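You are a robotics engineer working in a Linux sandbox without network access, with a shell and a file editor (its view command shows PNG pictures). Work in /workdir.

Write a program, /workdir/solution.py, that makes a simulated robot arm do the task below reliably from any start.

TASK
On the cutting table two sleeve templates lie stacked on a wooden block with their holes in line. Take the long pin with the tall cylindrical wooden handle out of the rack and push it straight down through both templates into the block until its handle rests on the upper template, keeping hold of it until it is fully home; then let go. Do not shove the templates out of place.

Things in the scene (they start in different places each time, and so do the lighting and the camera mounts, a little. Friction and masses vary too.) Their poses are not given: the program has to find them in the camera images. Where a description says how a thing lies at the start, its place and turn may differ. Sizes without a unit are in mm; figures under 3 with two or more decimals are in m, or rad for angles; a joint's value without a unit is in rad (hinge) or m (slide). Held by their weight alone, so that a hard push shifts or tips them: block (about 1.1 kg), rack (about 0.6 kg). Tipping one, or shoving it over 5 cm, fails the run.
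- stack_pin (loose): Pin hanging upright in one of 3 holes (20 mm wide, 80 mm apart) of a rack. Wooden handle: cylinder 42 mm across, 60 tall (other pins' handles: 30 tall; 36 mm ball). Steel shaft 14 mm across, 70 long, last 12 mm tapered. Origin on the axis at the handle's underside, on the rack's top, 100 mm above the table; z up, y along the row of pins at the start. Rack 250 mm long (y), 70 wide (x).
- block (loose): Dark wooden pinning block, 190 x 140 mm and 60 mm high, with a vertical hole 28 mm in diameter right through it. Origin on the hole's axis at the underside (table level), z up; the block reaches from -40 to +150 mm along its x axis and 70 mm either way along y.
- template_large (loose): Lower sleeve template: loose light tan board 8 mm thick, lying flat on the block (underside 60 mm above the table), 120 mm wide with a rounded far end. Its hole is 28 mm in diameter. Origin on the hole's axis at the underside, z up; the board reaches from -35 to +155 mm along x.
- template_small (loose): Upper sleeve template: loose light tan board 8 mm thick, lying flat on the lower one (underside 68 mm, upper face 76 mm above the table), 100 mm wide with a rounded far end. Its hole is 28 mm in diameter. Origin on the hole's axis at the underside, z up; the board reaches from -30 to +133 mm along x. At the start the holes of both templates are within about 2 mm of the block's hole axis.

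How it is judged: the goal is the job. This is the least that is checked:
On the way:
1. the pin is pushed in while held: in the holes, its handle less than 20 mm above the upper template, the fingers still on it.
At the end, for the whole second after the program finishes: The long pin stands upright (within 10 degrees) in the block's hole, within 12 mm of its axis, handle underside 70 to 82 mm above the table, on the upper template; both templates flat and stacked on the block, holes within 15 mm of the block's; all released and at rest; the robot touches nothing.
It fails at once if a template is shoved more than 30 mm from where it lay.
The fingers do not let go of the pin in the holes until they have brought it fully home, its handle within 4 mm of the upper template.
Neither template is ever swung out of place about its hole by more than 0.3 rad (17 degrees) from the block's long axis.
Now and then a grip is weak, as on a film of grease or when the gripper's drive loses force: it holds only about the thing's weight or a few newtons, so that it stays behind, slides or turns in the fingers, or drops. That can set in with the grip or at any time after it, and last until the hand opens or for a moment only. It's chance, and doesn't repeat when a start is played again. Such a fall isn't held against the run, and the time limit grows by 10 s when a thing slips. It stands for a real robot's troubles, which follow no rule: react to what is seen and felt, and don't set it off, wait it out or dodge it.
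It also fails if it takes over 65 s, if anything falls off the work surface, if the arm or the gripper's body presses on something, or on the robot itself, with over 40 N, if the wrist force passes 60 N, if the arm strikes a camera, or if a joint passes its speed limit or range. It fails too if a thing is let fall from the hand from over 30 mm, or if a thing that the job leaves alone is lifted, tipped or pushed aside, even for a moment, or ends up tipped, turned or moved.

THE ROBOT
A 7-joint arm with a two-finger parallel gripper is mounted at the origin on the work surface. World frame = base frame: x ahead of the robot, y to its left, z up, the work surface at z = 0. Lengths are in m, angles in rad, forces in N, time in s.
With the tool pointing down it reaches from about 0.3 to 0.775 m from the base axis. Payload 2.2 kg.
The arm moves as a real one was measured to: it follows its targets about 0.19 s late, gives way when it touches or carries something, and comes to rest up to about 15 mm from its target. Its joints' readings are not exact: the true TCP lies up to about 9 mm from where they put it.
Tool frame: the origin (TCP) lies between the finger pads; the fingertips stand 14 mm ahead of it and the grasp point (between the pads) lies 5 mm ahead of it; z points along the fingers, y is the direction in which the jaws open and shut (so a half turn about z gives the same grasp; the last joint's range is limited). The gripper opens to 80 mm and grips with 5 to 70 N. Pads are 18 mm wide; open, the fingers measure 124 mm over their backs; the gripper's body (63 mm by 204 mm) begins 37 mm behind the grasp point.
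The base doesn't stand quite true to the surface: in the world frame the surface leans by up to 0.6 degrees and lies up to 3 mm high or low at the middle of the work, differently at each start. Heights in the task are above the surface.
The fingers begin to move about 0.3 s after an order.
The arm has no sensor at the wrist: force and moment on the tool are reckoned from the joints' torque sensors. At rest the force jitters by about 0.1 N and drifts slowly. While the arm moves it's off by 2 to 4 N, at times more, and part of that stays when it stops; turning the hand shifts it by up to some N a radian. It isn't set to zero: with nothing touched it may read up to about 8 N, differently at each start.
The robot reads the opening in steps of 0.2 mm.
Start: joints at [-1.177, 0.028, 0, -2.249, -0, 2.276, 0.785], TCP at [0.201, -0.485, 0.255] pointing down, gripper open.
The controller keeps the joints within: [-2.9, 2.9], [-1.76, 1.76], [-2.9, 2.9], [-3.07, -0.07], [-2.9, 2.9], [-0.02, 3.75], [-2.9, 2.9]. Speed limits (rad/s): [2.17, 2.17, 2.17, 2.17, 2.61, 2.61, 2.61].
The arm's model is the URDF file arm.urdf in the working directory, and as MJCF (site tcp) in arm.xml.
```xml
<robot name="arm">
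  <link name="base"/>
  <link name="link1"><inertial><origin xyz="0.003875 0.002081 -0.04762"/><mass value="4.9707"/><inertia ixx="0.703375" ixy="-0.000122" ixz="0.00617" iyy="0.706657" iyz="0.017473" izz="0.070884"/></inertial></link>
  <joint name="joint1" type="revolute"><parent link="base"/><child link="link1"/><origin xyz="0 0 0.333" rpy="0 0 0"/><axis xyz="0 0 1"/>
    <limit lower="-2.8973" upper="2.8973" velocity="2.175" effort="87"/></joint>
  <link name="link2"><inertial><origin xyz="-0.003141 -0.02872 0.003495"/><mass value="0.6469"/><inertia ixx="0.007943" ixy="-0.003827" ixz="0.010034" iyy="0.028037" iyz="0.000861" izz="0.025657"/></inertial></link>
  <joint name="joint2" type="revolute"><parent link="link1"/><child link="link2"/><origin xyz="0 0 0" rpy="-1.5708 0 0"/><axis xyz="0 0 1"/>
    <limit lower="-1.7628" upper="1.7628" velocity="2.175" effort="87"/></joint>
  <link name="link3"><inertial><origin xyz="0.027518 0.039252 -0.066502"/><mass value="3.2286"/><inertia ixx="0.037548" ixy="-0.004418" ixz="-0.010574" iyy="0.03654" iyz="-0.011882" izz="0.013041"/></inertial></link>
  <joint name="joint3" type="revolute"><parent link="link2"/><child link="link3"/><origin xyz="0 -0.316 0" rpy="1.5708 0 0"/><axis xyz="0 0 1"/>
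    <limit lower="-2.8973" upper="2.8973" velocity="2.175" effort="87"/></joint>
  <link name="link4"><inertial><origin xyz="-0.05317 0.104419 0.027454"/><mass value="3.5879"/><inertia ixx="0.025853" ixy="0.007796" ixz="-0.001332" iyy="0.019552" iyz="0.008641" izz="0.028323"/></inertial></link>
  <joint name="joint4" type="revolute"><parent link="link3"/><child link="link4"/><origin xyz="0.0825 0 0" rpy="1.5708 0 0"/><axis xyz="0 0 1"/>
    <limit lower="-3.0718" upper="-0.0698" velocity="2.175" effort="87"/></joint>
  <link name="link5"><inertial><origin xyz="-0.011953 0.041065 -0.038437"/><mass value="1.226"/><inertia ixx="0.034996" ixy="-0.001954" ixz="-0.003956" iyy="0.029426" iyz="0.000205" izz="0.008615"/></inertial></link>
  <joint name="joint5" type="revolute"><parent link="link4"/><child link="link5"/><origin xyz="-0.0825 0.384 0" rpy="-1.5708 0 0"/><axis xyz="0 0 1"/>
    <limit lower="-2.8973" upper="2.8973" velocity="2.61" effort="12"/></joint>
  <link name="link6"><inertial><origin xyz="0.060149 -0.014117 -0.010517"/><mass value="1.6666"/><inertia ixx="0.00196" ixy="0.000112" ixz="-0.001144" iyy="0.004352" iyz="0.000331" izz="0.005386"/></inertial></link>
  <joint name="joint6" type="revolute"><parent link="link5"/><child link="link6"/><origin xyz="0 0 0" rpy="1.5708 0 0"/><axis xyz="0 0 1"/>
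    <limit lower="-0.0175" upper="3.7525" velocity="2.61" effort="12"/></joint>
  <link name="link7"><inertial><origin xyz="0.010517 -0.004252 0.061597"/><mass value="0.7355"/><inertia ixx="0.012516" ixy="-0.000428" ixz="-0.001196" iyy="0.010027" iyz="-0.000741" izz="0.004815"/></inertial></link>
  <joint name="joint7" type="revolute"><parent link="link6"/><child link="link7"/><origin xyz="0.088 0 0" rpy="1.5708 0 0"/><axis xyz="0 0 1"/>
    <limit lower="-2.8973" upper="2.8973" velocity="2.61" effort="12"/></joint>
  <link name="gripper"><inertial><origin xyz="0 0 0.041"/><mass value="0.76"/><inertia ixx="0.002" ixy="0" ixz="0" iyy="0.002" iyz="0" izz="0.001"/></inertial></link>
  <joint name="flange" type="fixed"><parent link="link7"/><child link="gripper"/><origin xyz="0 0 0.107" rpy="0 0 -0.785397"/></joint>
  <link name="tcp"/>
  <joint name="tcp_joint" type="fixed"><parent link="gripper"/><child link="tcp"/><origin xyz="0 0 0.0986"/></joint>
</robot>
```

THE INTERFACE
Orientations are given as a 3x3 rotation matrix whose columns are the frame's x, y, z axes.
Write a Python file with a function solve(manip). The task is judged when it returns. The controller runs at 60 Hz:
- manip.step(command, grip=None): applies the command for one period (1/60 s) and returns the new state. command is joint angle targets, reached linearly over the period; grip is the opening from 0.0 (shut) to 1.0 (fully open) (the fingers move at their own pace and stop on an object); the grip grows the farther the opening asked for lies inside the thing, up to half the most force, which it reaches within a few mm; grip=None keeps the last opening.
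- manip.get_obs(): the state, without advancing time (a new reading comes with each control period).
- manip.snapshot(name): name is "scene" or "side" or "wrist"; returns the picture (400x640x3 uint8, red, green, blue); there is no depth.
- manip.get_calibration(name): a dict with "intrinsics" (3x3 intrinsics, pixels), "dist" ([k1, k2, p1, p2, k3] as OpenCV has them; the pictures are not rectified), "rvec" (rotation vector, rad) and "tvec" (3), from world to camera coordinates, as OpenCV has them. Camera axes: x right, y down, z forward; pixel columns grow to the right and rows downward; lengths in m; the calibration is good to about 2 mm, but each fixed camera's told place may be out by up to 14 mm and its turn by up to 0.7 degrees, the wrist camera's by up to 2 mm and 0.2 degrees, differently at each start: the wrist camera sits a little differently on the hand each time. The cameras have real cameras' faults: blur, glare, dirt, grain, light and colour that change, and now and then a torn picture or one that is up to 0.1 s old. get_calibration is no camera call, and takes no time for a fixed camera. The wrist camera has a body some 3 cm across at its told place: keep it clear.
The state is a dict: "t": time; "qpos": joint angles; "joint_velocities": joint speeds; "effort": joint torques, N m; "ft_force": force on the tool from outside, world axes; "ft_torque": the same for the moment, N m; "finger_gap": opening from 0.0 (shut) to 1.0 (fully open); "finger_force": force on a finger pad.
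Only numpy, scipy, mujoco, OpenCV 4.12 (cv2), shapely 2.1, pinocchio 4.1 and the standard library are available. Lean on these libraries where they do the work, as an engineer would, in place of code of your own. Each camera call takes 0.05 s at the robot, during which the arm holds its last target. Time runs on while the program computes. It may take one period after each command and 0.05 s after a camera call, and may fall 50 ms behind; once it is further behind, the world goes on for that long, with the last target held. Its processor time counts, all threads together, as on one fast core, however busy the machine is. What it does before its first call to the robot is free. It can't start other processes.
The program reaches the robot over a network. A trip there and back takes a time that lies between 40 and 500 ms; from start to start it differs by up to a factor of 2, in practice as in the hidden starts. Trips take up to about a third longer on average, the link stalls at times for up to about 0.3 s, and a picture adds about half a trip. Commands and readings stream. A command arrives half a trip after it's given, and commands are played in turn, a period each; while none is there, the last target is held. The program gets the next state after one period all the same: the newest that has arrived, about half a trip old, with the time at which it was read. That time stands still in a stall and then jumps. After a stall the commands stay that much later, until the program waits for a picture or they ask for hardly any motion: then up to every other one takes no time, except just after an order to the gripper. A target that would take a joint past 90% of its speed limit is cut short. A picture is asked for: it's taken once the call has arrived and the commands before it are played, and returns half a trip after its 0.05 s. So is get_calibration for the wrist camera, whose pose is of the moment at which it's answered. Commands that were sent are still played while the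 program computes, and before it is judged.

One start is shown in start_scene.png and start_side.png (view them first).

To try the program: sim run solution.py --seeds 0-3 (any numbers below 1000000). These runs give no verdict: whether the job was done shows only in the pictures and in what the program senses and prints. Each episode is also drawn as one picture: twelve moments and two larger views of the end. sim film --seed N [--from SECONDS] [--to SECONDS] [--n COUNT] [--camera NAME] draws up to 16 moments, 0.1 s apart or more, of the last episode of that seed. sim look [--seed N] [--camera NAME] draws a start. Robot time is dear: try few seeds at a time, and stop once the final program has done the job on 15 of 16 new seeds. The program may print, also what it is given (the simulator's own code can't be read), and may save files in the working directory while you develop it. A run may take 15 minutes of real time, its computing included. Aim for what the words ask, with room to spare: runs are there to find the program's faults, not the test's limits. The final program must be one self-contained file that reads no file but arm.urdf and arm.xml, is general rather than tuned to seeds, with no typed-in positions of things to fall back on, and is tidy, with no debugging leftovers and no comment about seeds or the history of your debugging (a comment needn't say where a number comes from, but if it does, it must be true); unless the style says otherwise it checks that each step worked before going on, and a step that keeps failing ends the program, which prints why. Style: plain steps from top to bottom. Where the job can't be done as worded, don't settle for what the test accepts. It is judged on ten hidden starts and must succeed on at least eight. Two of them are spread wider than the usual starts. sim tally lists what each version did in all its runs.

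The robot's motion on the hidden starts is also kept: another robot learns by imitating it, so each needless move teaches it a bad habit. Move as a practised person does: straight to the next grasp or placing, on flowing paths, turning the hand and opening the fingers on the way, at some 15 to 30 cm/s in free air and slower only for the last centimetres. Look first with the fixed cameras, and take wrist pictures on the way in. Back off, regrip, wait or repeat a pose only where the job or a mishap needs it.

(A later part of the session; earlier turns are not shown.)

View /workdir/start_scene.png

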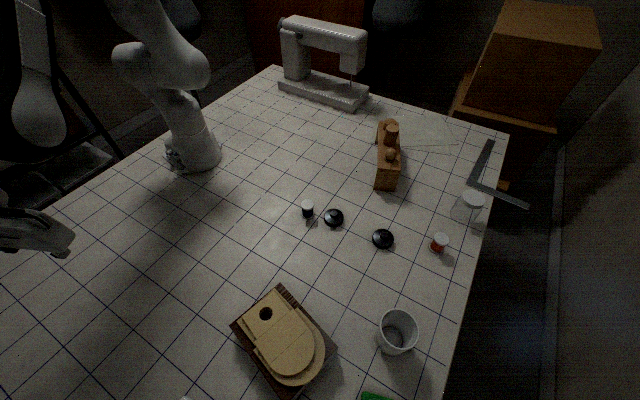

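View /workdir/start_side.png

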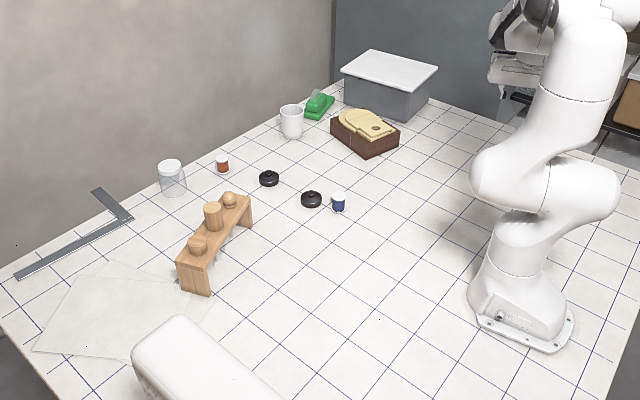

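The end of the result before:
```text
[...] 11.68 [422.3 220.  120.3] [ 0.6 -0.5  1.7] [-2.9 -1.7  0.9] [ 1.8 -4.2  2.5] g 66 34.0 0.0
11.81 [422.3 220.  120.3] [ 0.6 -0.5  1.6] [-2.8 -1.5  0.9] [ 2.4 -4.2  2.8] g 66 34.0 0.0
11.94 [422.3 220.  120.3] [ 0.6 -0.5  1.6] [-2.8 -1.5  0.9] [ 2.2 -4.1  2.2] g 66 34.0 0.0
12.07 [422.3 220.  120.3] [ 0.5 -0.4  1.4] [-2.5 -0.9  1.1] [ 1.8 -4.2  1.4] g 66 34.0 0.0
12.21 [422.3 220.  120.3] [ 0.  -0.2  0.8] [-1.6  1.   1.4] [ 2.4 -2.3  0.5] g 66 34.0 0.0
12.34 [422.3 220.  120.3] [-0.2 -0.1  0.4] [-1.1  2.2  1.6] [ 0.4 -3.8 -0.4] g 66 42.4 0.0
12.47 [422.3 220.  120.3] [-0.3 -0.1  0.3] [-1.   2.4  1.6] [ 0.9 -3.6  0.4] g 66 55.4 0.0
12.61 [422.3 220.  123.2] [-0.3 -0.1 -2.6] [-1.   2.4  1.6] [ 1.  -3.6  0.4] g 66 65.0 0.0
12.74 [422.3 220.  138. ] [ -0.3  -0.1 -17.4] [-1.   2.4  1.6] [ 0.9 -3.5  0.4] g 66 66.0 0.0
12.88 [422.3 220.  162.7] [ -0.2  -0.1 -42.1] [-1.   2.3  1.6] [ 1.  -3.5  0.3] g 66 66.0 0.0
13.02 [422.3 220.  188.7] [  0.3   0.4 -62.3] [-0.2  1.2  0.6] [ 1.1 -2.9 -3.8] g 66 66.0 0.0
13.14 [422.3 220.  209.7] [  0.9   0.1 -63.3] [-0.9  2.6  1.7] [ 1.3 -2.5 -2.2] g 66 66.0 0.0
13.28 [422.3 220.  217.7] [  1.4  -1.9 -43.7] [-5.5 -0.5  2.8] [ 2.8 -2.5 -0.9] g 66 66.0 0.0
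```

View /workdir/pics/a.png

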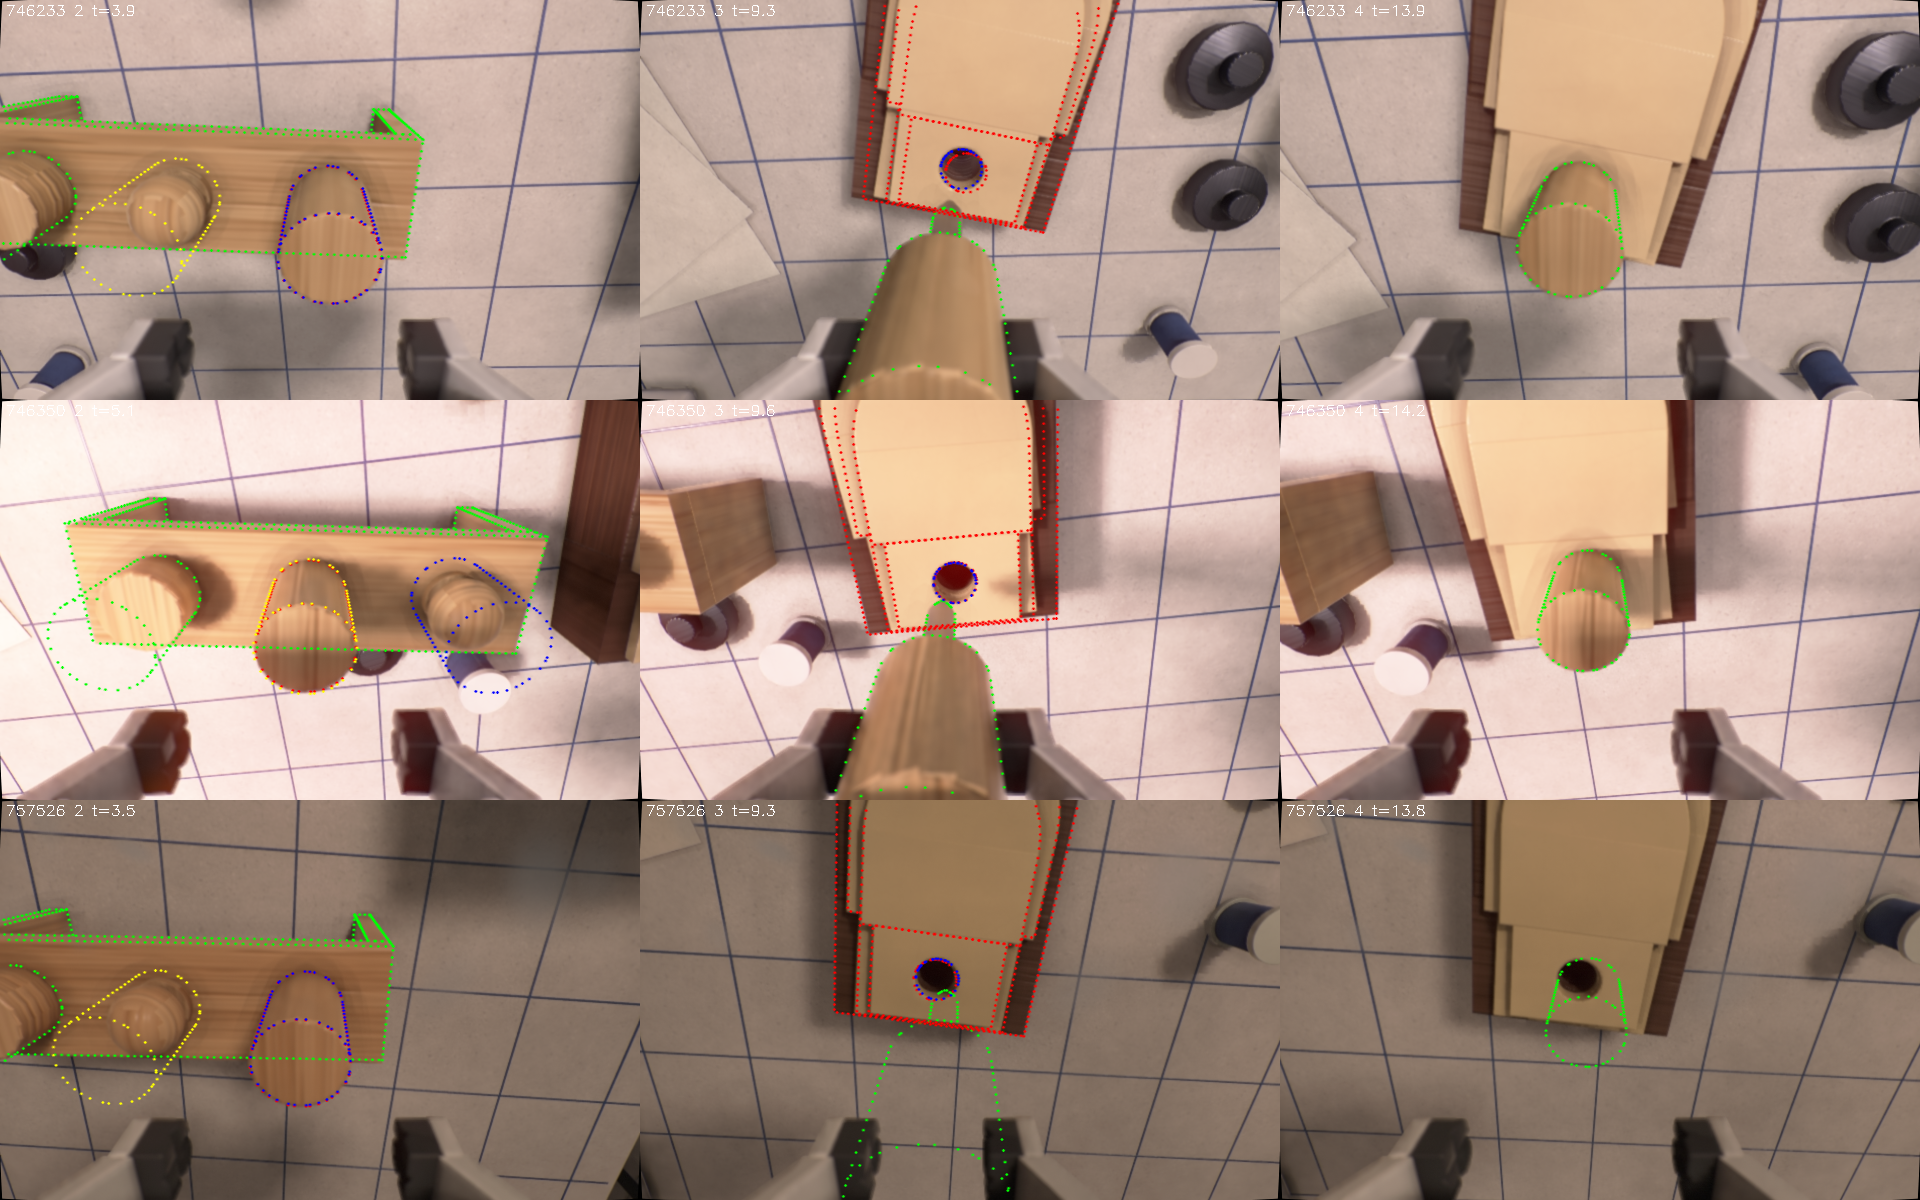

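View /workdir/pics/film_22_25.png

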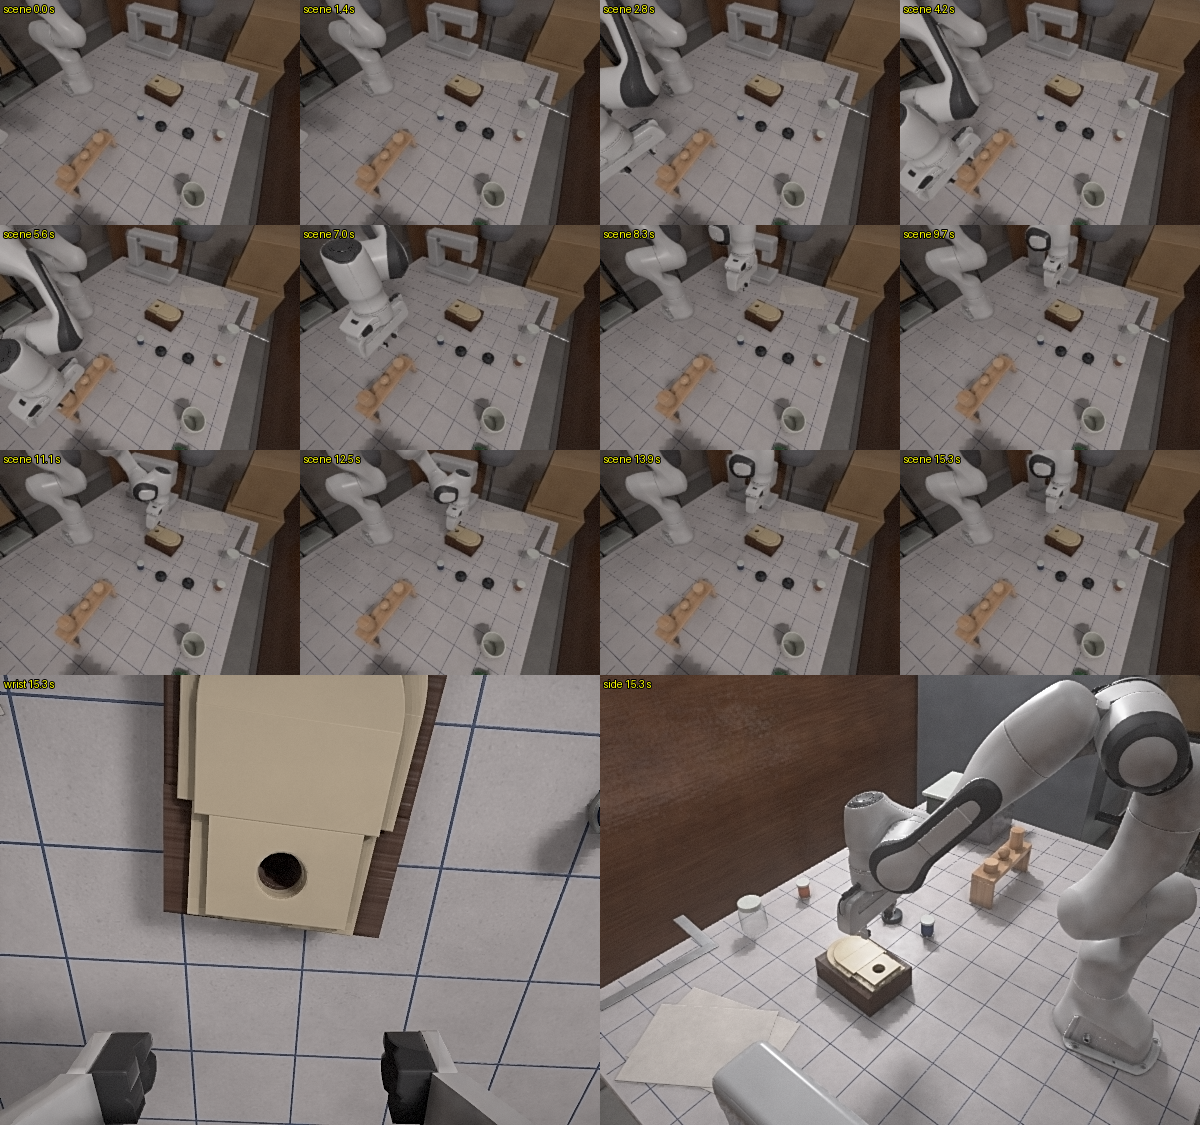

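```bash
cd /workdir; cat > dev/t3.py <<'E'
import sys;sys.path.insert(0,'dev')
from show import *
import glob
np.set_printoptions(precision=1,suppress=True,linewidth=200)
ims=[]
for f in sorted(glob.glob('data/p1_*')):
    d=pickle.load(open(f,'rb'));im,cal,o,_=d['pics'][2];v=S.View(im,cal)
    T,s=S.fit(v,S.STACK,d['stack'],S.close_moves(v,d['stack'],.02,.012,.06))
    print((T-d['stack'])[:3,3]*1e3,s)
    for z in(0,):
        a,b=np.meshgrid(np.arange(-60,140,.25),np.arange(-80,80,.25),indexing='ij')
        P=S.apply(T,np.dstack([a,b,0*a+z])/1e3);r=v.sample(v.picture,v.project(P));r=np.clip(r*(200/r.mean()*.6),0,255).astype(np.uint8)
        for k in range(0,800,40): r[k,::4]=255;r[::4,k%640]=255
        ims.append(r)
for f in sorted(glob.glob('data/run_*'))[:2]:
    d=pickle.load(open(f,'rb'));p=d['pics'][3];v=view(p)
    im=cv2.resize(p['picture'][150:400,200:400],(640,800),interpolation=cv2.INTER_CUBIC);ims.append(im)
tile(ims,3)
E
python3 dev/t3.py;  python3 dev/trace.py data/run_214746350.pkl 5 13.5 8
```

View /workdir/pics/a.png

```text
[ 18.8 -11.    6.3] 0.6403936147689819
[-7.9 -1.7  6.8] 0.6272853016853333
[ 13.5 -14.2   4.1] 0.7203717231750488
5.18 [542.3 147.2 214.9] [-0.8 -0.3  0.4] [-2.5  4.7 -1.3] [-1.1 -1.3  3.3] g 66 66.0 0.0
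5.32 [543.1 146.5 210. ] [-1.6  0.4  5.3] [-2.5  4.7 -1.3] [-0.8 -1.6  3.1] g 66 66.0 0.0
5.45 [545.4 144.4 194.5] [-3.9  2.4 20.8] [-2.5  4.7 -1.3] [-0.8 -1.3  3.1] g 66 66.0 0.0
5.58 [546.7 143.3 177.6] [-5.3  3.3 36.7] [-3.3  6.1 -1.2] [-0.5 -2.7  1.8] g 66 66.0 0.0
5.72 [546.7 143.3 162.2] [-2.7  1.7 42.1] [-1.7  2.9 -1.7] [-1.1 -2.9  5.4] g 66 66.0 0.0
5.85 [546.7 143.3 150.7] [ 0.  -0.6 34.9] [ 1.8 -0.1 -2.6] [-0.5 -2.   2.8] g 66 66.0 0.0
5.98 [546.7 143.3 143.9] [ 0.1 -1.2 24.3] [ 3.2 -0.8 -2.8] [-1.2 -2.9  2.4] g 34 66.0 0.0
6.12 [546.7 143.3 142.5] [-0.1 -0.8 11.9] [ 3.4 -1.6 -2.4] [-0.7 -4.7  2.6] g 34 66.0 0.0
6.25 [546.7 143.3 142.5] [-0.2 -0.4  3.1] [ 2.9 -2.4 -1.7] [-0.9 -2.5  3. ] g 34 66.0 0.0
6.38 [546.7 143.3 142.5] [-0.3 -0.2 -0.4] [ 2.  -2.7 -1. ] [-0.4 -2.4  2.7] g 34 66.0 0.0
6.52 [546.7 143.3 142.5] [-0.3 -0.1 -0.5] [ 1.2 -3.1 -0.3] [-1.1 -2.6  2.8] g 34 62.0 0.0
6.65 [546.7 143.3 142.5] [-0.3 -0.1 -0.5] [ 0.9 -3.3  0. ] [-0.7 -2.4  3.1] g 34 49.5 0.0
6.78 [546.7 143.3 142.5] [-0.2 -0.1 -0.5] [ 0.9 -3.6  0.1] [-1.  -2.8  3.6] g 34 41.1 35.0
6.91 [546.7 143.3 144.2] [-0.2 -0.1 -2.1] [ 0.9 -3.6  0.1] [-0.9 -2.8  3.3] g 34 41.1 35.0
7.05 [546.7 143.3 154.5] [ -0.2  -0.1 -12.5] [ 0.9 -3.6  0.1] [-1.  -3.   3.6] g 34 41.1 35.0
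7.18 [546.7 143.3 173.6] [ -0.2  -0.1 -31.6] [ 0.9 -3.7  0.1] [-0.8 -2.9  3. ] g 34 41.1 35.0
7.32 [546.7 143.3 194.5] [ -0.1  -0.3 -49.7] [-0.9 -4.3 -0.4] [-0.  -2.1 -1.8] g 34 41.1 35.0
7.44 [546.7 143.3 217.6] [ -1.3  -0.4 -58.9] [-1.8  0.6  0.1] [-0.5 -2.6 -2.3] g 34 41.1 35.0
7.58 [546.6 142.9 244. ] [ -0.5  -0.6 -61.1] [-3.8  1.7  0.7] [-0.3 -2.5 -0.7] g 34 41.1 35.0
7.72 [544.7 134.2 265.2] [  2.2   8.  -59.2] [-4.5  1.7  0.9] [-0.6 -2.7 -1.3] g 34 41.1 35.0
7.85 [538.9 108.  272.2] [  8.   34.3 -41.3] [-4.4  2.5  1.2] [-0.2 -2.2 -1.3] g 34 41.1 35.0
7.98 [531.1  73.4 272.5] [ 15.2  66.4 -15.8] [-4.1  2.7  1.3] [-1.  -0.2 -0.2] g 34 41.1 35.0
8.12 [523.3  38.5 272.5] [19.6 84.8 -0.7] [-2.7  2.4  2. ] [1.  0.8 1.7] g 34 41.1 35.0
8.25 [515.6   3.6 272.5] [19.  86.5  0.3] [-3.4  7.7  2.4] [-0.6 -0.3  1.5] g 34 41.1 35.0
8.38 [507.8 -31.4 272.5] [19.  85.2 -1.5] [-2.1  3.8  2. ] [ 0.1 -1.   0.3] g 34 41.1 35.0
8.52 [500.2 -65.3 271.5] [18.8 84.2 -1.2] [-1.3  2.   1.8] [ 0.1 -0.8  0.6] g 34 41.1 35.0
8.65 [494.2 -92.2 263. ] [17.  76.6  7.5] [-1.1  1.1  1.9] [-0.7  1.  -0.6] g 34 41.1 35.0
8.78 [ 490.1 -110.5  245.8] [13.9 62.6 25. ] [-1.1  0.6  1.9] [ 2.4 -0.8 -0.3] g 34 41.1 35.0
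8.92 [ 487.3 -122.9  231.1] [ 9.1 41.5 36.7] [-0.5 -0.7  1. ] [-0.9 -2.7  3.1] g 34 41.1 35.0
9.05 [ 486.4 -127.   226.2] [ 4.7 24.4 28.9] [ 1.3 -3.  -0.9] [-0.8 -1.6  1.5] g 34 41.1 35.0
9.69 [ 486.4 -127.2  226. ] [ 0.1  1.2 -1.4] [ 1.2 -0.6  0.2] [-0.4 -1.4  1.2] g 34 41.1 35.0
9.82 [ 486.3 -127.7  223.3] [0.1 1.7 1.3] [ 0.8 -3.1  0.2] [-1.2 -0.8  1. ] g 34 41.1 35.0
9.96 [ 486.1 -129.7  212.2] [ 0.3  3.7 12.4] [ -0.6 -13.2   0.1] [-0.8 -0.9  1.1] g 34 41.1 35.0
10.08 [ 485.9 -131.5  200.1] [ 0.5  5.6 24.4] [ -2.  -22.3   0.4] [-0.6 -1.8  2.6] g 34 41.1 35.0
10.22 [ 485.9 -131.9  190.4] [ 0.3  5.  28.5] [ -1.7 -18.5   3.4] [-0.7 -2.4  3.1] g 34 41.1 35.0
10.36 [ 485.9 -131.9  181.3] [-0.4  2.5 23.8] [-0.3 -5.8  1.7] [-0.4 -1.3  1.1] g 34 41.1 35.0
10.49 [ 485.9 -131.9  172.1] [-0.3  0.9 22. ] [0.7 0.5 0.5] [-1.8 -1.4  1.4] g 34 41.1 35.0
10.62 [ 485.9 -131.9  160. ] [ 0.6  0.2 25.6] [ 0.7 -0.1 -0.4] [-0.2 -2.   0.9] g 34 41.1 35.0
10.76 [ 485.9 -131.9  144.6] [ 0.9  0.1 32. ] [ 0.5 -0.2 -0.9] [ 0.3 -0.9  2.4] g 34 41.1 35.0
10.89 [ 485.9 -131.9  129.6] [ 0.9  0.1 37.1] [ 0.3 -0.1 -1. ] [ 1.7 -1.7  2.4] g 34 41.1 35.0
11.03 [ 485.9 -131.9  120.5] [ 0.9 -0.  31.9] [ 0.2 -0.4 -1.3] [-0.3 -2.4  0.2] g 34 41.1 35.0
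11.16 [ 485.9 -131.9  115.1] [ 0.9 -0.2 21.3] [ 0.5 -0.2 -1.7] [-0.6 -1.4  1.8] g 34 41.1 35.0
11.29 [ 485.9 -131.9  109.7] [ 0.6 -0.3 13.4] [ 0.6  0.3 -1.6] [-0.1 -2.7 -0.4] g 34 41.1 35.0
11.43 [ 485.9 -131.9  105.2] [ 0.3 -0.1 11.8] [-0.1  0.9 -1. ] [ 0.6 -2.4  1.2] g 34 41.1 35.0
11.56 [ 485.9 -131.9  104.1] [ 1.7 -0.9 11.5] [-4.6 -3.5 -0.5] [-1.3 -1.7  5.3] g 34 41.1 35.0
11.69 [ 485.9 -131.9  104.1] [ 3.3 -1.6 11.3] [-10.3  -8.4   0.1] [-2.2 -1.   7.1] g 34 41.1 35.0
11.82 [ 485.9 -131.9  104.1] [ 4.  -1.7 11.4] [-13.8 -10.6   0.8] [-0.2 -2.   6.3] g 34 41.1 35.0
11.96 [ 485.9 -131.9  104.1] [ 4.  -1.8 11.4] [-14.1 -10.7   1. ] [ 0.  -1.8  7.2] g 34 41.1 35.0
12.09 [ 485.9 -131.9  104.1] [ 4.  -1.7 11.3] [-14.1 -10.7   1. ] [ 0.1 -1.8  7.2] g 34 41.1 35.0
12.22 [ 485.9 -131.9  104.1] [ 4.  -1.7 11.3] [-14.1 -10.7   1. ] [ 0.1 -1.8  7.2] g 66 41.1 35.0
12.36 [ 485.9 -131.9  104.1] [ 4.  -1.7 11.4] [-14.1 -10.7   1. ] [ 0.2 -1.8  7.2] g 66 41.1 35.0
12.49 [ 485.9 -131.9  104.1] [ 3.9 -1.8 11.3] [-14.  -10.6   0.9] [ 0.2 -1.7  8.4] g 66 41.1 35.0
12.62 [ 485.9 -131.9  104.1] [ 3.9 -1.8 11.3] [-14.  -10.6   0.9] [ 0.  -1.7  8.8] g 66 41.1 35.0
12.76 [ 485.9 -131.9  104.1] [ 3.  -1.4  8.8] [-11.3  -6.6   1.1] [ 1.  -2.6  1.5] g 66 48.0 0.0
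12.89 [ 485.9 -131.9  104.4] [ 1.5 -0.6  2.6] [-4.5 -1.2  0.9] [-0.6 -1.3  1.9] g 66 60.9 0.0
13.03 [ 485.9 -131.9  110.9] [ 2.4 -0.6 -4.3] [-3.9 -4.1  0.8] [-0.2 -2.1  3.5] g 66 65.7 0.0
13.16 [ 485.9 -131.9  130.5] [  2.4  -0.7 -23.9] [-3.9 -4.1  0.8] [-0.8 -2.4  4. ] g 66 66.0 0.0
13.28 [ 485.9 -131.9  156.3] [  2.5  -0.8 -49.3] [-4.4 -4.6  0.8] [ 0.1 -2.7  1.8] g 66 66.0 0.0
13.43 [ 485.9 -131.9  181.6] [  1.7  -0.6 -64. ] [-2.7  1.9  0.3] [ 0.8 -0.8 -0.4] g 66 66.0 0.0
```

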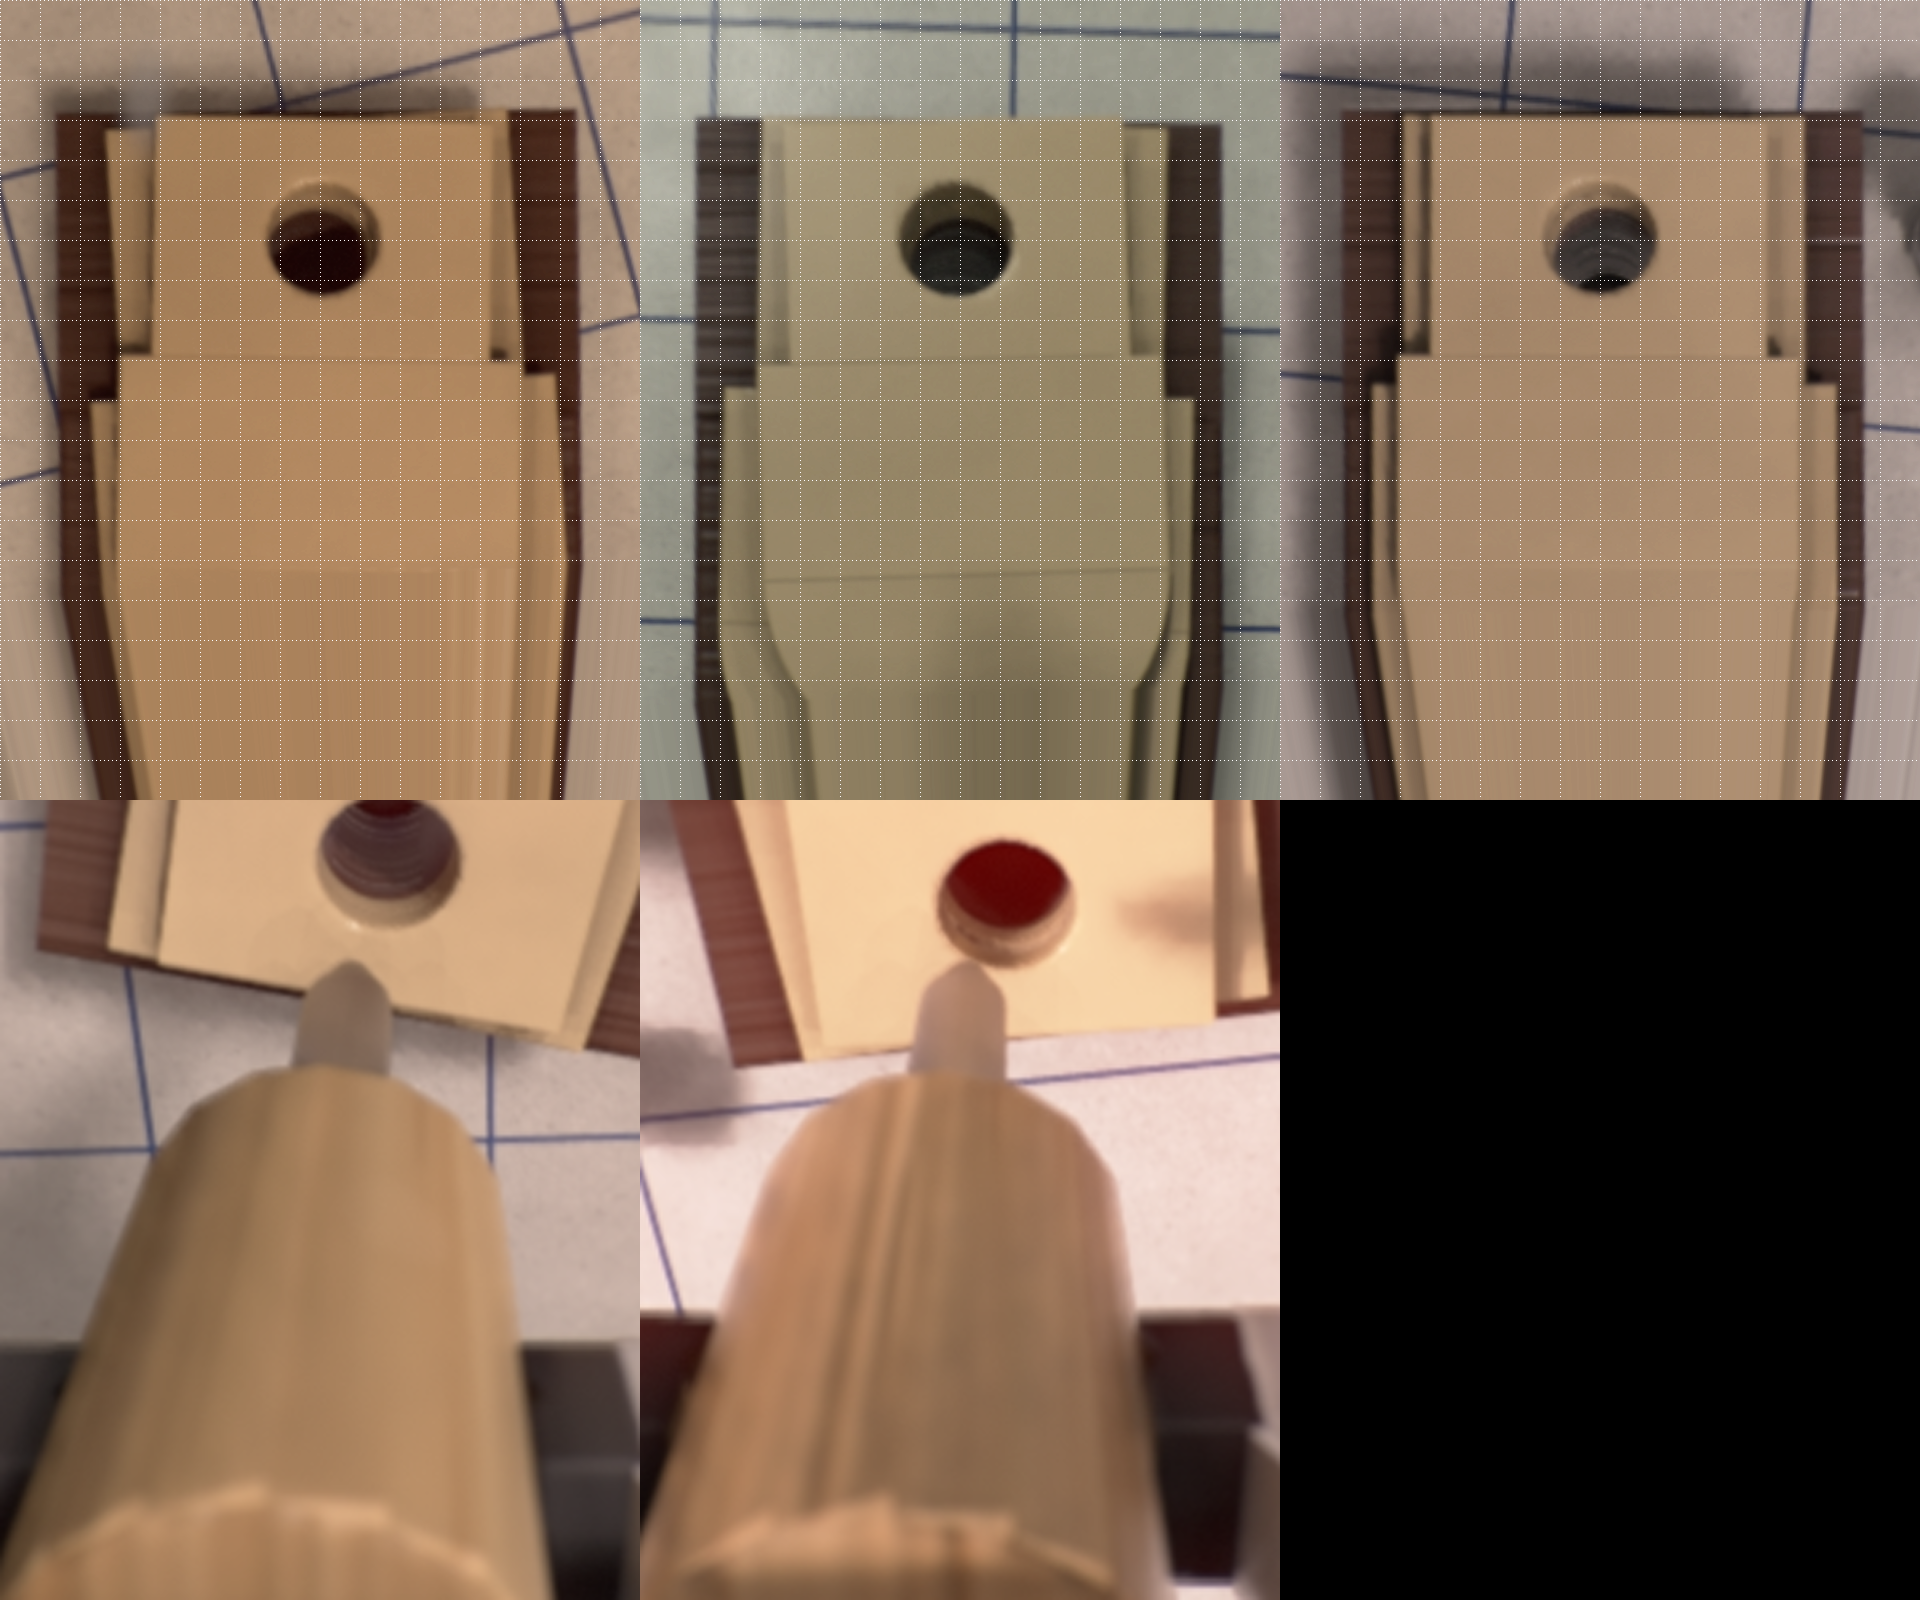

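```bash
cd /workdir; cat > dev/head.py <<'E'
"""Take the long pin from the rack and push it home through the two templates.

Things are found by laying 3-D models of their edges over the pictures: roughly in the fixed
cameras, then exactly in one wrist picture on the way in to the pin and one on the way in to the hole.
Poses are 4x4 matrices in the world frame; lengths are in metres.
"""
import itertools
from collections import deque

import cv2
import mujoco
import numpy as np
from scipy.ndimage import gaussian_filter1d
from scipy.optimize import least_squares
from scipy.spatial import ConvexHull
from scipy.spatial.transform import Rotation
from shapely import Point

cv2.setNumThreads(1)

X, Y, Z = np.eye(3)
RACK_TOP, SLOT_PITCH = 0.100, 0.080
HANDLE_R, HANDLE_H, SHAFT_R, SHAFT_L = 0.021, 0.060, 0.007, 0.070
STACK_TOP, BOARDS, HOLE_R = 0.076, 0.016, 0.014


class Failure(Exception):
    """A step that cannot be done; ends the program."""


class Slipped(Exception):
    """The pin is no longer in the fingers and has to be found again."""


# ------------------------------------------------------------------ geometry

def unit(v):
    return v / np.linalg.norm(v, axis=-1, keepdims=True)


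def turn(vector):
    return cv2.Rodrigues(np.asarray(vector, float))[0]


def turn_vector(R):
    return cv2.Rodrigues(np.ascontiguousarray(R))[0].ravel()


def frame(p, R=np.eye(3)):
    T = np.eye(4)
    T[:3, :3], T[:3, 3] = R, p
    return T


def apply(T, points):
    return points @ T[:3, :3].T + T[:3, 3]


def raised(T, height):
    return frame(height * Z) @ T


def pose_error(goal, T):
    return np.r_[goal[:3, 3] - T[:3, 3], turn_vector(goal[:3, :3] @ T[:3, :3].T)]


# ------------------------------------------------------------------ models of the things

class Solid:
    """A convex part of a thing, in the thing's own frame. A dark part is darker than what surrounds it."""

    def __init__(self, corners, dark=False):
        hull = ConvexHull(corners)
        self.corners, self.dark = corners, dark
        self.faces = hull.equations
        self.planes = np.unique(hull.equations.round(7), axis=0)
        face, k = np.nonzero(hull.neighbors > np.arange(len(hull.neighbors))[:, None])
        self.sides = np.c_[face, hull.neighbors[face, k]]
        self.ends = corners[np.c_[hull.simplices[face, (k + 1) % 3], hull.simplices[face, (k + 2) % 3]]]
        self.sharp = (self.faces[self.sides[:, 0], :3] * self.faces[self.sides[:, 1], :3]).sum(1) < 0.7

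    def edges(self, eye, spacing):
        """Points and directions along the outline and along the creases that face the eye."""
        facing = (self.faces[:, :3] @ eye + self.faces[:, 3] > 0)[self.sides].sum(1)
        ends = self.ends[(facing == 1) | ((facing == 2) & self.sharp)]
        along = ends[:, 1] - ends[:, 0]
        reach = np.cumsum(np.linalg.norm(along, axis=1))
        s = np.arange(spacing / 2, reach[-1], spacing)
        i = np.searchsorted(reach, s)
        return ends[i, 1] - unit(along[i]) * (reach[i] - s)[:, None], unit(along[i])

    def hides(self, eye, points):
        """Whether the line of sight to each point passes through this part."""
        at_eye = self.planes[:, :3] @ eye + self.planes[:, 3] + 3e-4
        rate = (points - eye) @ self.planes[:, :3].T + 1e-12
        cross = -at_eye / rate
        return np.where(rate < 0, cross, 0).max(1) < np.minimum(np.where(rate > 0, cross, 1).min(1), 1)

    def distance(self, points):
        """A lower bound on each point's distance from this part."""
        return (points @ self.planes[:, :3].T + self.planes[:, 3]).max(1)


def prism(outline, z0, z1, dark=False):
    return Solid(np.array([[x, y, z] for x, y in outline for z in (z0, z1)]), dark)


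def box(x0, x1, y0, y1, z0, z1, dark=False):
    return prism([(x0, y0), (x0, y1), (x1, y1), (x1, y0)], z0, z1, dark)


def lathe(*rings):
    """A turned part, from (radius, height) pairs."""
    angles = np.arange(32) * np.pi / 16
    return Solid(np.array([[r * np.cos(a), r * np.sin(a), z] for r, z in rings for a in angles]))


def template(back, front, half_width, half_head, z):
    arc = [(front - half_width * (1 - np.cos(a)), half_width * np.sin(a)) for a in np.linspace(-np.pi / 2, np.pi / 2, 17)]
    return [box(-back, back, -half_head, half_head, z, z + 0.008),
            prism([(back, -half_width), (back, half_width)] + arc, z, z + 0.008)]


def hole_seen_from(eye):
    """The hole's rim, and the dark patch where the eye sees past both boards into the block."""
    rim = Point(0, 0).buffer(HOLE_R, 8)
    patch = rim.intersection(Point(eye[:2] * BOARDS / (eye[2] + BOARDS)).buffer(HOLE_R, 8))
    return [prism(shape.exterior.coords, 0, 1e-4, dark=True) for shape in (rim, patch) if not shape.is_empty]


# Origins: the middle of the rack's top, the hole in the upper template's face, the handle's underside.
RACK = [box(-0.035, 0.035, -0.125, 0.125, -0.012, 0),
        box(-0.035, 0.035, -0.125, -0.113, -RACK_TOP, -0.012),
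        box(-0.035, 0.035, 0.113, 0.125, -RACK_TOP, -0.012)]
BLOCK = [box(-0.040, 0.150, -0.070, 0.070, -STACK_TOP, -BOARDS, dark=True)]
TEMPLATES = template(0.035, 0.155, 0.060, 0.050, -BOARDS) + template(0.030, 0.133, 0.050, 0.042, -BOARDS / 2)
STACK = BLOCK + TEMPLATES + [lathe((HOLE_R, 0), (HOLE_R, 1e-4))]
HANDLE = [lathe((HANDLE_R, 0), (HANDLE_R, HANDLE_H))]
HANDLE_TOP = [lathe((HANDLE_R, HANDLE_H), (HANDLE_R, HANDLE_H + 1e-4))]
PIN = HANDLE + [lathe((SHAFT_R, 0), (SHAFT_R, 0.012 - SHAFT_L), (0.002, -SHAFT_L))]


def slot_pose(rack, slot):
    return rack @ frame(slot * SLOT_PITCH * Y)


# ------------------------------------------------------------------ fitting models to pictures

class View:
    """One picture, freed of lens distortion, with the pose of its camera."""

    def __init__(self, picture, calibration, pose):
        self.K, self.pose, self.eye = np.asarray(calibration["intrinsics"]), pose, pose[:3, 3]
        self.picture = cv2.undistort(picture, self.K, np.asarray(calibration["dist"]))
        self.colour = cv2.medianBlur(self.picture, 3).astype(np.float32) + 12

    def project(self, points):
        h = (points - self.eye) @ (self.K @ self.pose[:3, :3].T).T
        return h[..., :2] / np.maximum(h[..., 2:], 1e-3)

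    def sample(self, pixels):
        return cv2.remap(self.colour, pixels.astype(np.float32), None, cv2.INTER_LINEAR, borderMode=cv2.BORDER_REPLICATE)

    def inside(self, pixels):
        return ((pixels > 5) & (pixels < np.array(self.colour.shape[1::-1]) - 6)).all(-1)


def camera_pose(calibration):
    return np.linalg.inv(frame(np.ravel(calibration["tvec"]), turn(np.ravel(calibration["rvec"]))))


def visible_edges(view, parts, T, others=(), spacing=0.005):
    """World points on the edges of a thing at pose T that the view can show, their outward image normals,
    and whether their part is dark. `others` lists the (parts, pose) of things that may stand in front."""
    found = [part.edges(apply(np.linalg.inv(T), view.eye), spacing) for part in parts]
    owner = np.repeat(np.arange(len(parts)), [len(p) for p, _ in found])
    points = apply(T, np.vstack([p for p, _ in found]))
    along = np.vstack([d for _, d in found]) @ T[:3, :3].T
    pixels = view.project(points)
    centres = view.project(apply(T, np.array([part.corners.mean(0) for part in parts])))
    normals = unit(view.project(points + 1e-4 * along) - pixels + 1e-12)[:, ::-1] * [1, -1]
    normals[((pixels - centres[owner]) * normals).sum(1) < 0] *= -1
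    seen = view.inside(pixels)
    for blockers, pose in [(parts, T), *others]:
        back = np.linalg.inv(pose)
        for part in blockers:
            seen[seen] = ~part.hides(apply(back, view.eye), apply(back, points[seen]))
    return points[seen], normals[seen], np.array([part.dark for part in parts])[owner[seen]]


def edge_profiles(view, pixels, normals, dark, reach):
    """Edge strength (0 to 1) along each normal, every half pixel from -reach to +reach. An edge is a step
    in lightness (upward, out of a dark part) or a step from the warm colour of wood to a colder one."""
    line = pixels[:, None] + np.arange(-2 * reach, 2 * reach + 1)[:, None] / 2 * normals[:, None]
    beside = (normals[:, ::-1] * [1, -1])[:, None]
    colour = sum(view.sample(line + s * beside) for s in (-2, 0, 2))
    slope = 2 * gaussian_filter1d(colour, 1.6, axis=1, order=1) / cv2.blur(colour, (21, 1))
    lighter, colder = slope.mean(2), np.maximum(slope[..., 2] - slope[..., 0], 0)
    strength = np.where(dark[:, None], np.maximum(lighter, 0), np.hypot(lighter, 2.5 * colder))
    return strength / (strength + 0.04)


def shift(v):
    return np.r_[v, 0, 0, 0]


def spin(v):
    return np.r_[0, 0, 0, v]


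def fit(view, parts, T, moves, others=(), spacing=0.005, ranges=(np.inf, 5, 2, 0.7)):
    """Moves a thing until its edges lie on the picture's; returns the pose and a score from 0 to 1.
    Each of `moves` is a shift, or a turn about the thing's origin, as far as is searched either way.
    A grid of their mixtures is tried once for each of `ranges`, which bounds the edges' travel in pixels."""
    moves = np.array(moves)
    count = {1: 21, 2: 21, 3: 11, 4: 7}.get(len(moves), 5)
    grid = np.array(list(itertools.product(np.linspace(-1, 1, count), repeat=len(moves))))
    moved, score = np.zeros(len(moves)), 0.0
    for travel in ranges:
        points, normals, dark = visible_edges(view, parts, T, others, spacing)
        if len(points) < 12:
            return T, 0.0
        pixels, pivot = view.project(points), T[:3, 3]
        flow = np.array([100 * ((view.project(points + (m[:3] + np.cross(m[3:], points - pivot)) / 100) - pixels)
                                * normals).sum(1) for m in moves])
        axes = np.eye(len(moves))
        if np.isfinite(travel):
            axes, size, _ = np.linalg.svd(flow / np.sqrt(len(points)), full_matrices=False)
            axes = axes.T * np.minimum(0.6, travel / (size + 1e-9))[:, None]
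        trials, flow = grid @ axes, axes @ flow
        reach = min(int(np.abs(flow).sum(0).max()) + 4, 120)
        profiles = edge_profiles(view, pixels, normals, dark, reach)
        profiles = gaussian_filter1d(profiles, np.abs(flow).mean(1).max() * 2 / count + 0.1, axis=1)
        columns = (grid @ (2 * flow) + 2 * reach).astype(np.float32)
        rows = np.tile(np.arange(len(points), dtype=np.float32), (len(grid), 1))
        scores = cv2.remap(profiles, columns, rows, cv2.INTER_LINEAR).mean(1)
        best = np.argmax(scores * (1 - 0.02 * ((moved + trials) ** 2).sum(1)))
        step, moved, score = trials[best] @ moves, moved + trials[best], float(scores[best])
        T = frame(pivot + step[:3], turn(step[3:]) @ T[:3, :3])
    return T, score


def level_moves(distance, yaw=None):
    return [shift(distance * X), shift(distance * Y)] + ([spin(yaw * Z)] if yaw else [])


def depth_move(view, T, distance):
    return shift(distance * unit(T[:3, 3] - view.eye))


def fit_rack(view, rack, slot, others):
    """The rack's pose from close by, with the tall handle taken to be in the given slot."""
    parts = RACK + [Solid(HANDLE[0].corners + slot * SLOT_PITCH * Y)]
    rack, _ = fit(view, parts, raised(rack, 0.004), level_moves(0.030, 0.05), others, 0.007, (np.inf, 8))
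    others = [*others, (HANDLE, slot_pose(rack, slot))]
    return fit(view, RACK, rack, level_moves(0.005, 0.03) + [depth_move(view, rack, 0.014)], others)


def fit_standing_pin(view, pin, others, play=0.005):
    return fit(view, HANDLE, pin, level_moves(play), others, 0.002, (np.inf, 2))


def tallness(view, rack, others=()):
    """For each of the three slots, how well the picture shows a tall handle there."""
    return np.array([sum(fit(view, parts, slot_pose(rack, slot), level_moves(0.003), others, 0.003, (np.inf,))[1]
                         for parts in (HANDLE, HANDLE_TOP)) / 2 for slot in (-1, 0, 1)])


def fit_hole(view, stack, others):
    """The stack's pose from close by: the hole gives the direction, the block's outline the distance."""
    hole = hole_seen_from(apply(np.linalg.inv(stack), view.eye))
    stack, _ = fit(view, hole, raised(stack, 0.004), level_moves(0.030), others, 0.002, (np.inf, 4))
    block, block_score = fit(view, BLOCK, stack, level_moves(0.003, 0.07) + [depth_move(view, stack, 0.016)],
                             [*others, (TEMPLATES, stack)], 0.003)
    hole = hole_seen_from(apply(np.linalg.inv(block), view.eye))
    stack, score = fit(view, hole, block, level_moves(0.006), others, 0.001, (np.inf, 1))
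    return stack, min(score, block_score)


def fit_held_pin(view, hand, held, others):
    """The pin's pose in the hand's frame: the pads let it slide and swing only in their own plane."""
    pin = hand @ held
    axis, jaws = pin[:3, 2], hand[:3, 1]
    across = np.cross(jaws, axis)
    pin, _ = fit(view, PIN, pin, [shift(0.008 * across), shift(0.024 * axis), spin(0.15 * jaws)], others, 0.003, (np.inf, 6))
    pin, score = fit(view, PIN, pin, [shift(0.003 * across), shift(0.006 * axis), spin(0.05 * jaws), shift(0.003 * jaws)],
                     others, 0.002)
    return np.linalg.inv(hand) @ pin, score

E
cat > dev/t4.py <<'E'
import sys;sys.path.insert(0,'dev')
import head as S
from head import *
import pickle,glob,time
np.set_printoptions(precision=1,suppress=True,linewidth=200)
M=mujoco.MjModel.from_xml_path('arm.xml');Dd=mujoco.MjData(M)
def fk(q):
    Dd.qpos[:]=q;mujoco.mj_kinematics(M,Dd);return frame(Dd.site_xpos[0],Dd.site_xmat[0].reshape(3,3))
def fing(o):
    h=o['finger_gap']*.04
    return [box(-0.011, 0.011, s*h, s*(h+0.02), -0.04, 0.014) for s in (-1, 1)],fk(o['qpos'])
rng=np.random.default_rng(0)
def pert(T,d=.02): 
    return frame(T[:3,3]+rng.uniform(-1,1,3)*[d,d,.007]-.004*Z,turn(rng.uniform(-.035,.035)*Z)@T[:3,:3])
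def rep(name,fn,T):
    T,s=fn(T);t=time.process_time();r=[fn(pert(T)) for _ in range(12)];t=(time.process_time()-t)/12
    P=np.array([x[0][:3,3] for x in r])*1e3
    print(name,np.median(P,0),'maxdev',abs(P-np.median(P,0)).max(0),'score %.2f %.2f'%(min(x[1] for x in r),s),'t %.3f'%t);return T
def racktest(v,rack,slot,o):
    r=rep('rack',lambda T:fit_rack(v,T,slot,[fing(o)]),rack)
    p,s=fit_standing_pin(v,slot_pose(r,slot),[fing(o)]);print('   pin',p[:3,3]*1e3,(p-slot_pose(r,slot))[:3,3]*1e3,'%.2f'%s,slot,tallness(v,r,[fing(o)])*100);return p
for f in sorted(glob.glob('data/p1_*')):
    d=pickle.load(open(f,'rb'));slot=round((np.linalg.inv(d['rack'])@d['pin'])[1,3]/.08)
    for i,(im,cal,o,_) in enumerate(d['pics']):
        v=View(im,cal,camera_pose(cal))
        if i<2: racktest(v,d['rack'],slot,o)
        else: rep('hole',lambda T:fit_hole(v,T,[fing(o)]),d['stack'])
for f,slot in zip(sorted(glob.glob('data/run_*')),(-1,0,-1)):
    d=pickle.load(open(f,'rb'));V=[View(p['picture'],dict(intrinsics=p['K'],dist=np.zeros(5)),p['pose']) for p in d['pics']]
    g=lambda i,n:[x for x in d['fits'] if x[0]==i and x[1]==n][0]
    print(f)
    p=racktest(V[2],g(2,'RACK')[2],slot,d['pics'][2]['state'])
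    og=[l[1] for l in d['log'] if l[1]['finger_force']>10][0];held=np.linalg.inv(fk(og['qpos']))@p
    o=d['pics'][3]['state'];H=fk(o['qpos']);print('  expected',held[:3,3]*1e3,held[:3,2]*1e3)
    for k in range(4):
        t=time.process_time();h,s=fit_held_pin(V[3],H,frame(rng.uniform(-1,1,3)*[.003,0,.015])@held if k else held,[fing(o)]);print('  held',h[:3,3]*1e3,h[:3,2]*1e3,'%.2f %.3f'%(s,time.process_time()-t))
    st=rep('hole',lambda T:fit_hole(V[3],T,[fing(o),(PIN,H@h)]),g(3,'STACK')[2])
    oh=max([l[1] for l in d['log']],key=lambda o:o['ft_force'][2]);print('  contact',(fk(oh['qpos'])@h)[:3,3]*1e3)
    print('  end',fit_standing_pin(V[4],st,[],.01)[1])
E
OMP_NUM_THREADS=1 python3 dev/t4.py
```

```text
rack [ 552.5 -150.8  107.8] maxdev [0.2 0.4 0.4] score 0.77 0.78 t 0.050
   pin [ 553.5 -148.7  107.4] [0.8 1.9 0. ] 0.58 0 [27.4 56.7 31.6]
rack [ 552.6 -150.5  107.7] maxdev [0.1 0.1 0.2] score 0.75 0.75 t 0.053
   pin [ 553.6 -148.4  107.6] [1. 2. 0.] 0.58 0 [19.9 56.1 30.6]
hole [477.5 192.6  82.5] maxdev [0.2 0.1 0.4] score 0.76 0.76 t 0.030
rack [471.6 174.8 103.4] maxdev [0.2 0.3 0.9] score 0.69 0.71 t 0.044
   pin [511.6 107.9 103.2] [-1.9  1.4  0. ] 0.66 -1 [66.2 28.7 44. ]
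rack [471.4 174.7 103. ] maxdev [0.1 0.4 0.8] score 0.66 0.67 t 0.042
   pin [511.2 108.  102.7] [-2.   1.5  0. ] 0.69 -1 [68.2 23.3 16.5]
hole [ 605.2 -228.    85.2] maxdev [4.8 0.3 0.3] score 0.43 0.75 t 0.033
rack [503.5 124.2 103.9] maxdev [ 8.4 34.2  4.8] score 0.57 0.74 t 0.045
   pin [518.  203.3 103.4] [-0.5  0.5  0. ] 0.59 1 [28.2 25.6 56.9]
rack [503.3 124.4 103.5] maxdev [ 6.8 34.   1. ] score 0.54 0.72 t 0.042
   pin [518.6 203.4 104.1] [0.2 0.6 0. ] 0.57 1 [30.1 21.9 54.2]
hole [ 473.1 -166.9   79.8] maxdev [ 3.6  0.6 17.4] score 0.61 0.74 t 0.032
data/run_214746233.pkl
rack [ 642.7 -181.7  108.6] maxdev [0.2 0.4 0.7] score 0.73 0.73 t 0.048
   pin [ 632.4 -257.7  108.3] [-1.3  3.8  0. ] 0.51 -1 [54.9 25.3 25.9]
  expected [ 0.1  0.  38.9] [    3.2     0.3 -1000. ]
  held [ 2.4  1.3 36.1] [   -1.3     0.3 -1000. ] 0.61 0.028
  held [ 2.7  1.5 34.9] [ -17.3    0.3 -999.8] 0.63 0.028
  held [ 2.3  1.2 36.5] [    0.8     0.3 -1000. ] 0.61 0.028
  held [ 1.9  1.2 36.9] [    1.3     0.3 -1000. ] 0.61 0.028
hole [619.8 220.   86.1] maxdev [ 7.8  0.1 26.4] score 0.64 0.74 t 0.034
  contact [613.1 220.7  82.5]
  end 0.5381267070770264
data/run_214746350.pkl
rack [550.  143.7 106. ] maxdev [0.1 0.2 0.3] score 0.73 0.73 t 0.051
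   pin [548.1 143.  106.1] [-2.  -0.8  0. ] 0.58 0 [29.9 57.3 23.4]
  expected [ 1.5 -0.  35.9] [    3.3    -1.4 -1000. ]
  held [ 2.6 -0.9 33.9] [ -43.8   -1.4 -999. ] 0.75 0.029
  held [ 3.1 -0.9 32.9] [ -40.4   -1.4 -999.2] 0.75 0.024
  held [ 2.7 -1.  33.9] [ -41.6   -1.4 -999.1] 0.74 0.025
  held [ 2.4 -1.  34.5] [ -40.6   -1.4 -999.2] 0.74 0.028
hole [ 488.5 -130.9   79.9] maxdev [3.4 0.5 0.3] score 0.43 0.72 t 0.030
  contact [ 487.9 -131.3   80.9]
  end 0.5999487042427063
data/run_214757526.pkl
rack [ 417.5 -344.6  105.4] maxdev [ 1.3 10.5  3.1] score 0.61 0.72 t 0.043
   pin [ 418.8 -423.1  105.8] [-0.5  1.5  0. ] 0.55 -1 [57.7 27.6 27.9]
  expected [-0.  -0.  39.3] [    1.9     2.2 -1000. ]
  held [ 1.3  1.1 48.8] [ -61.2    2.2 -998.1] 0.31 0.025
  held [-2.6  0.6 38.5] [ 109.     2.2 -994. ] 0.31 0.023
  held [-0.5  0.5 19.1] [   -7.1     2.2 -1000. ] 0.43 0.018
  held [ 1.8  0.9 47.7] [ -57.4    2.2 -998.3] 0.31 0.026
hole [422.5 219.9  81.7] maxdev [2.5 1.3 0.3] score 0.57 0.77 t 0.032
  contact [418.5 175.8 223.1]
  end 0.2537381947040558
```

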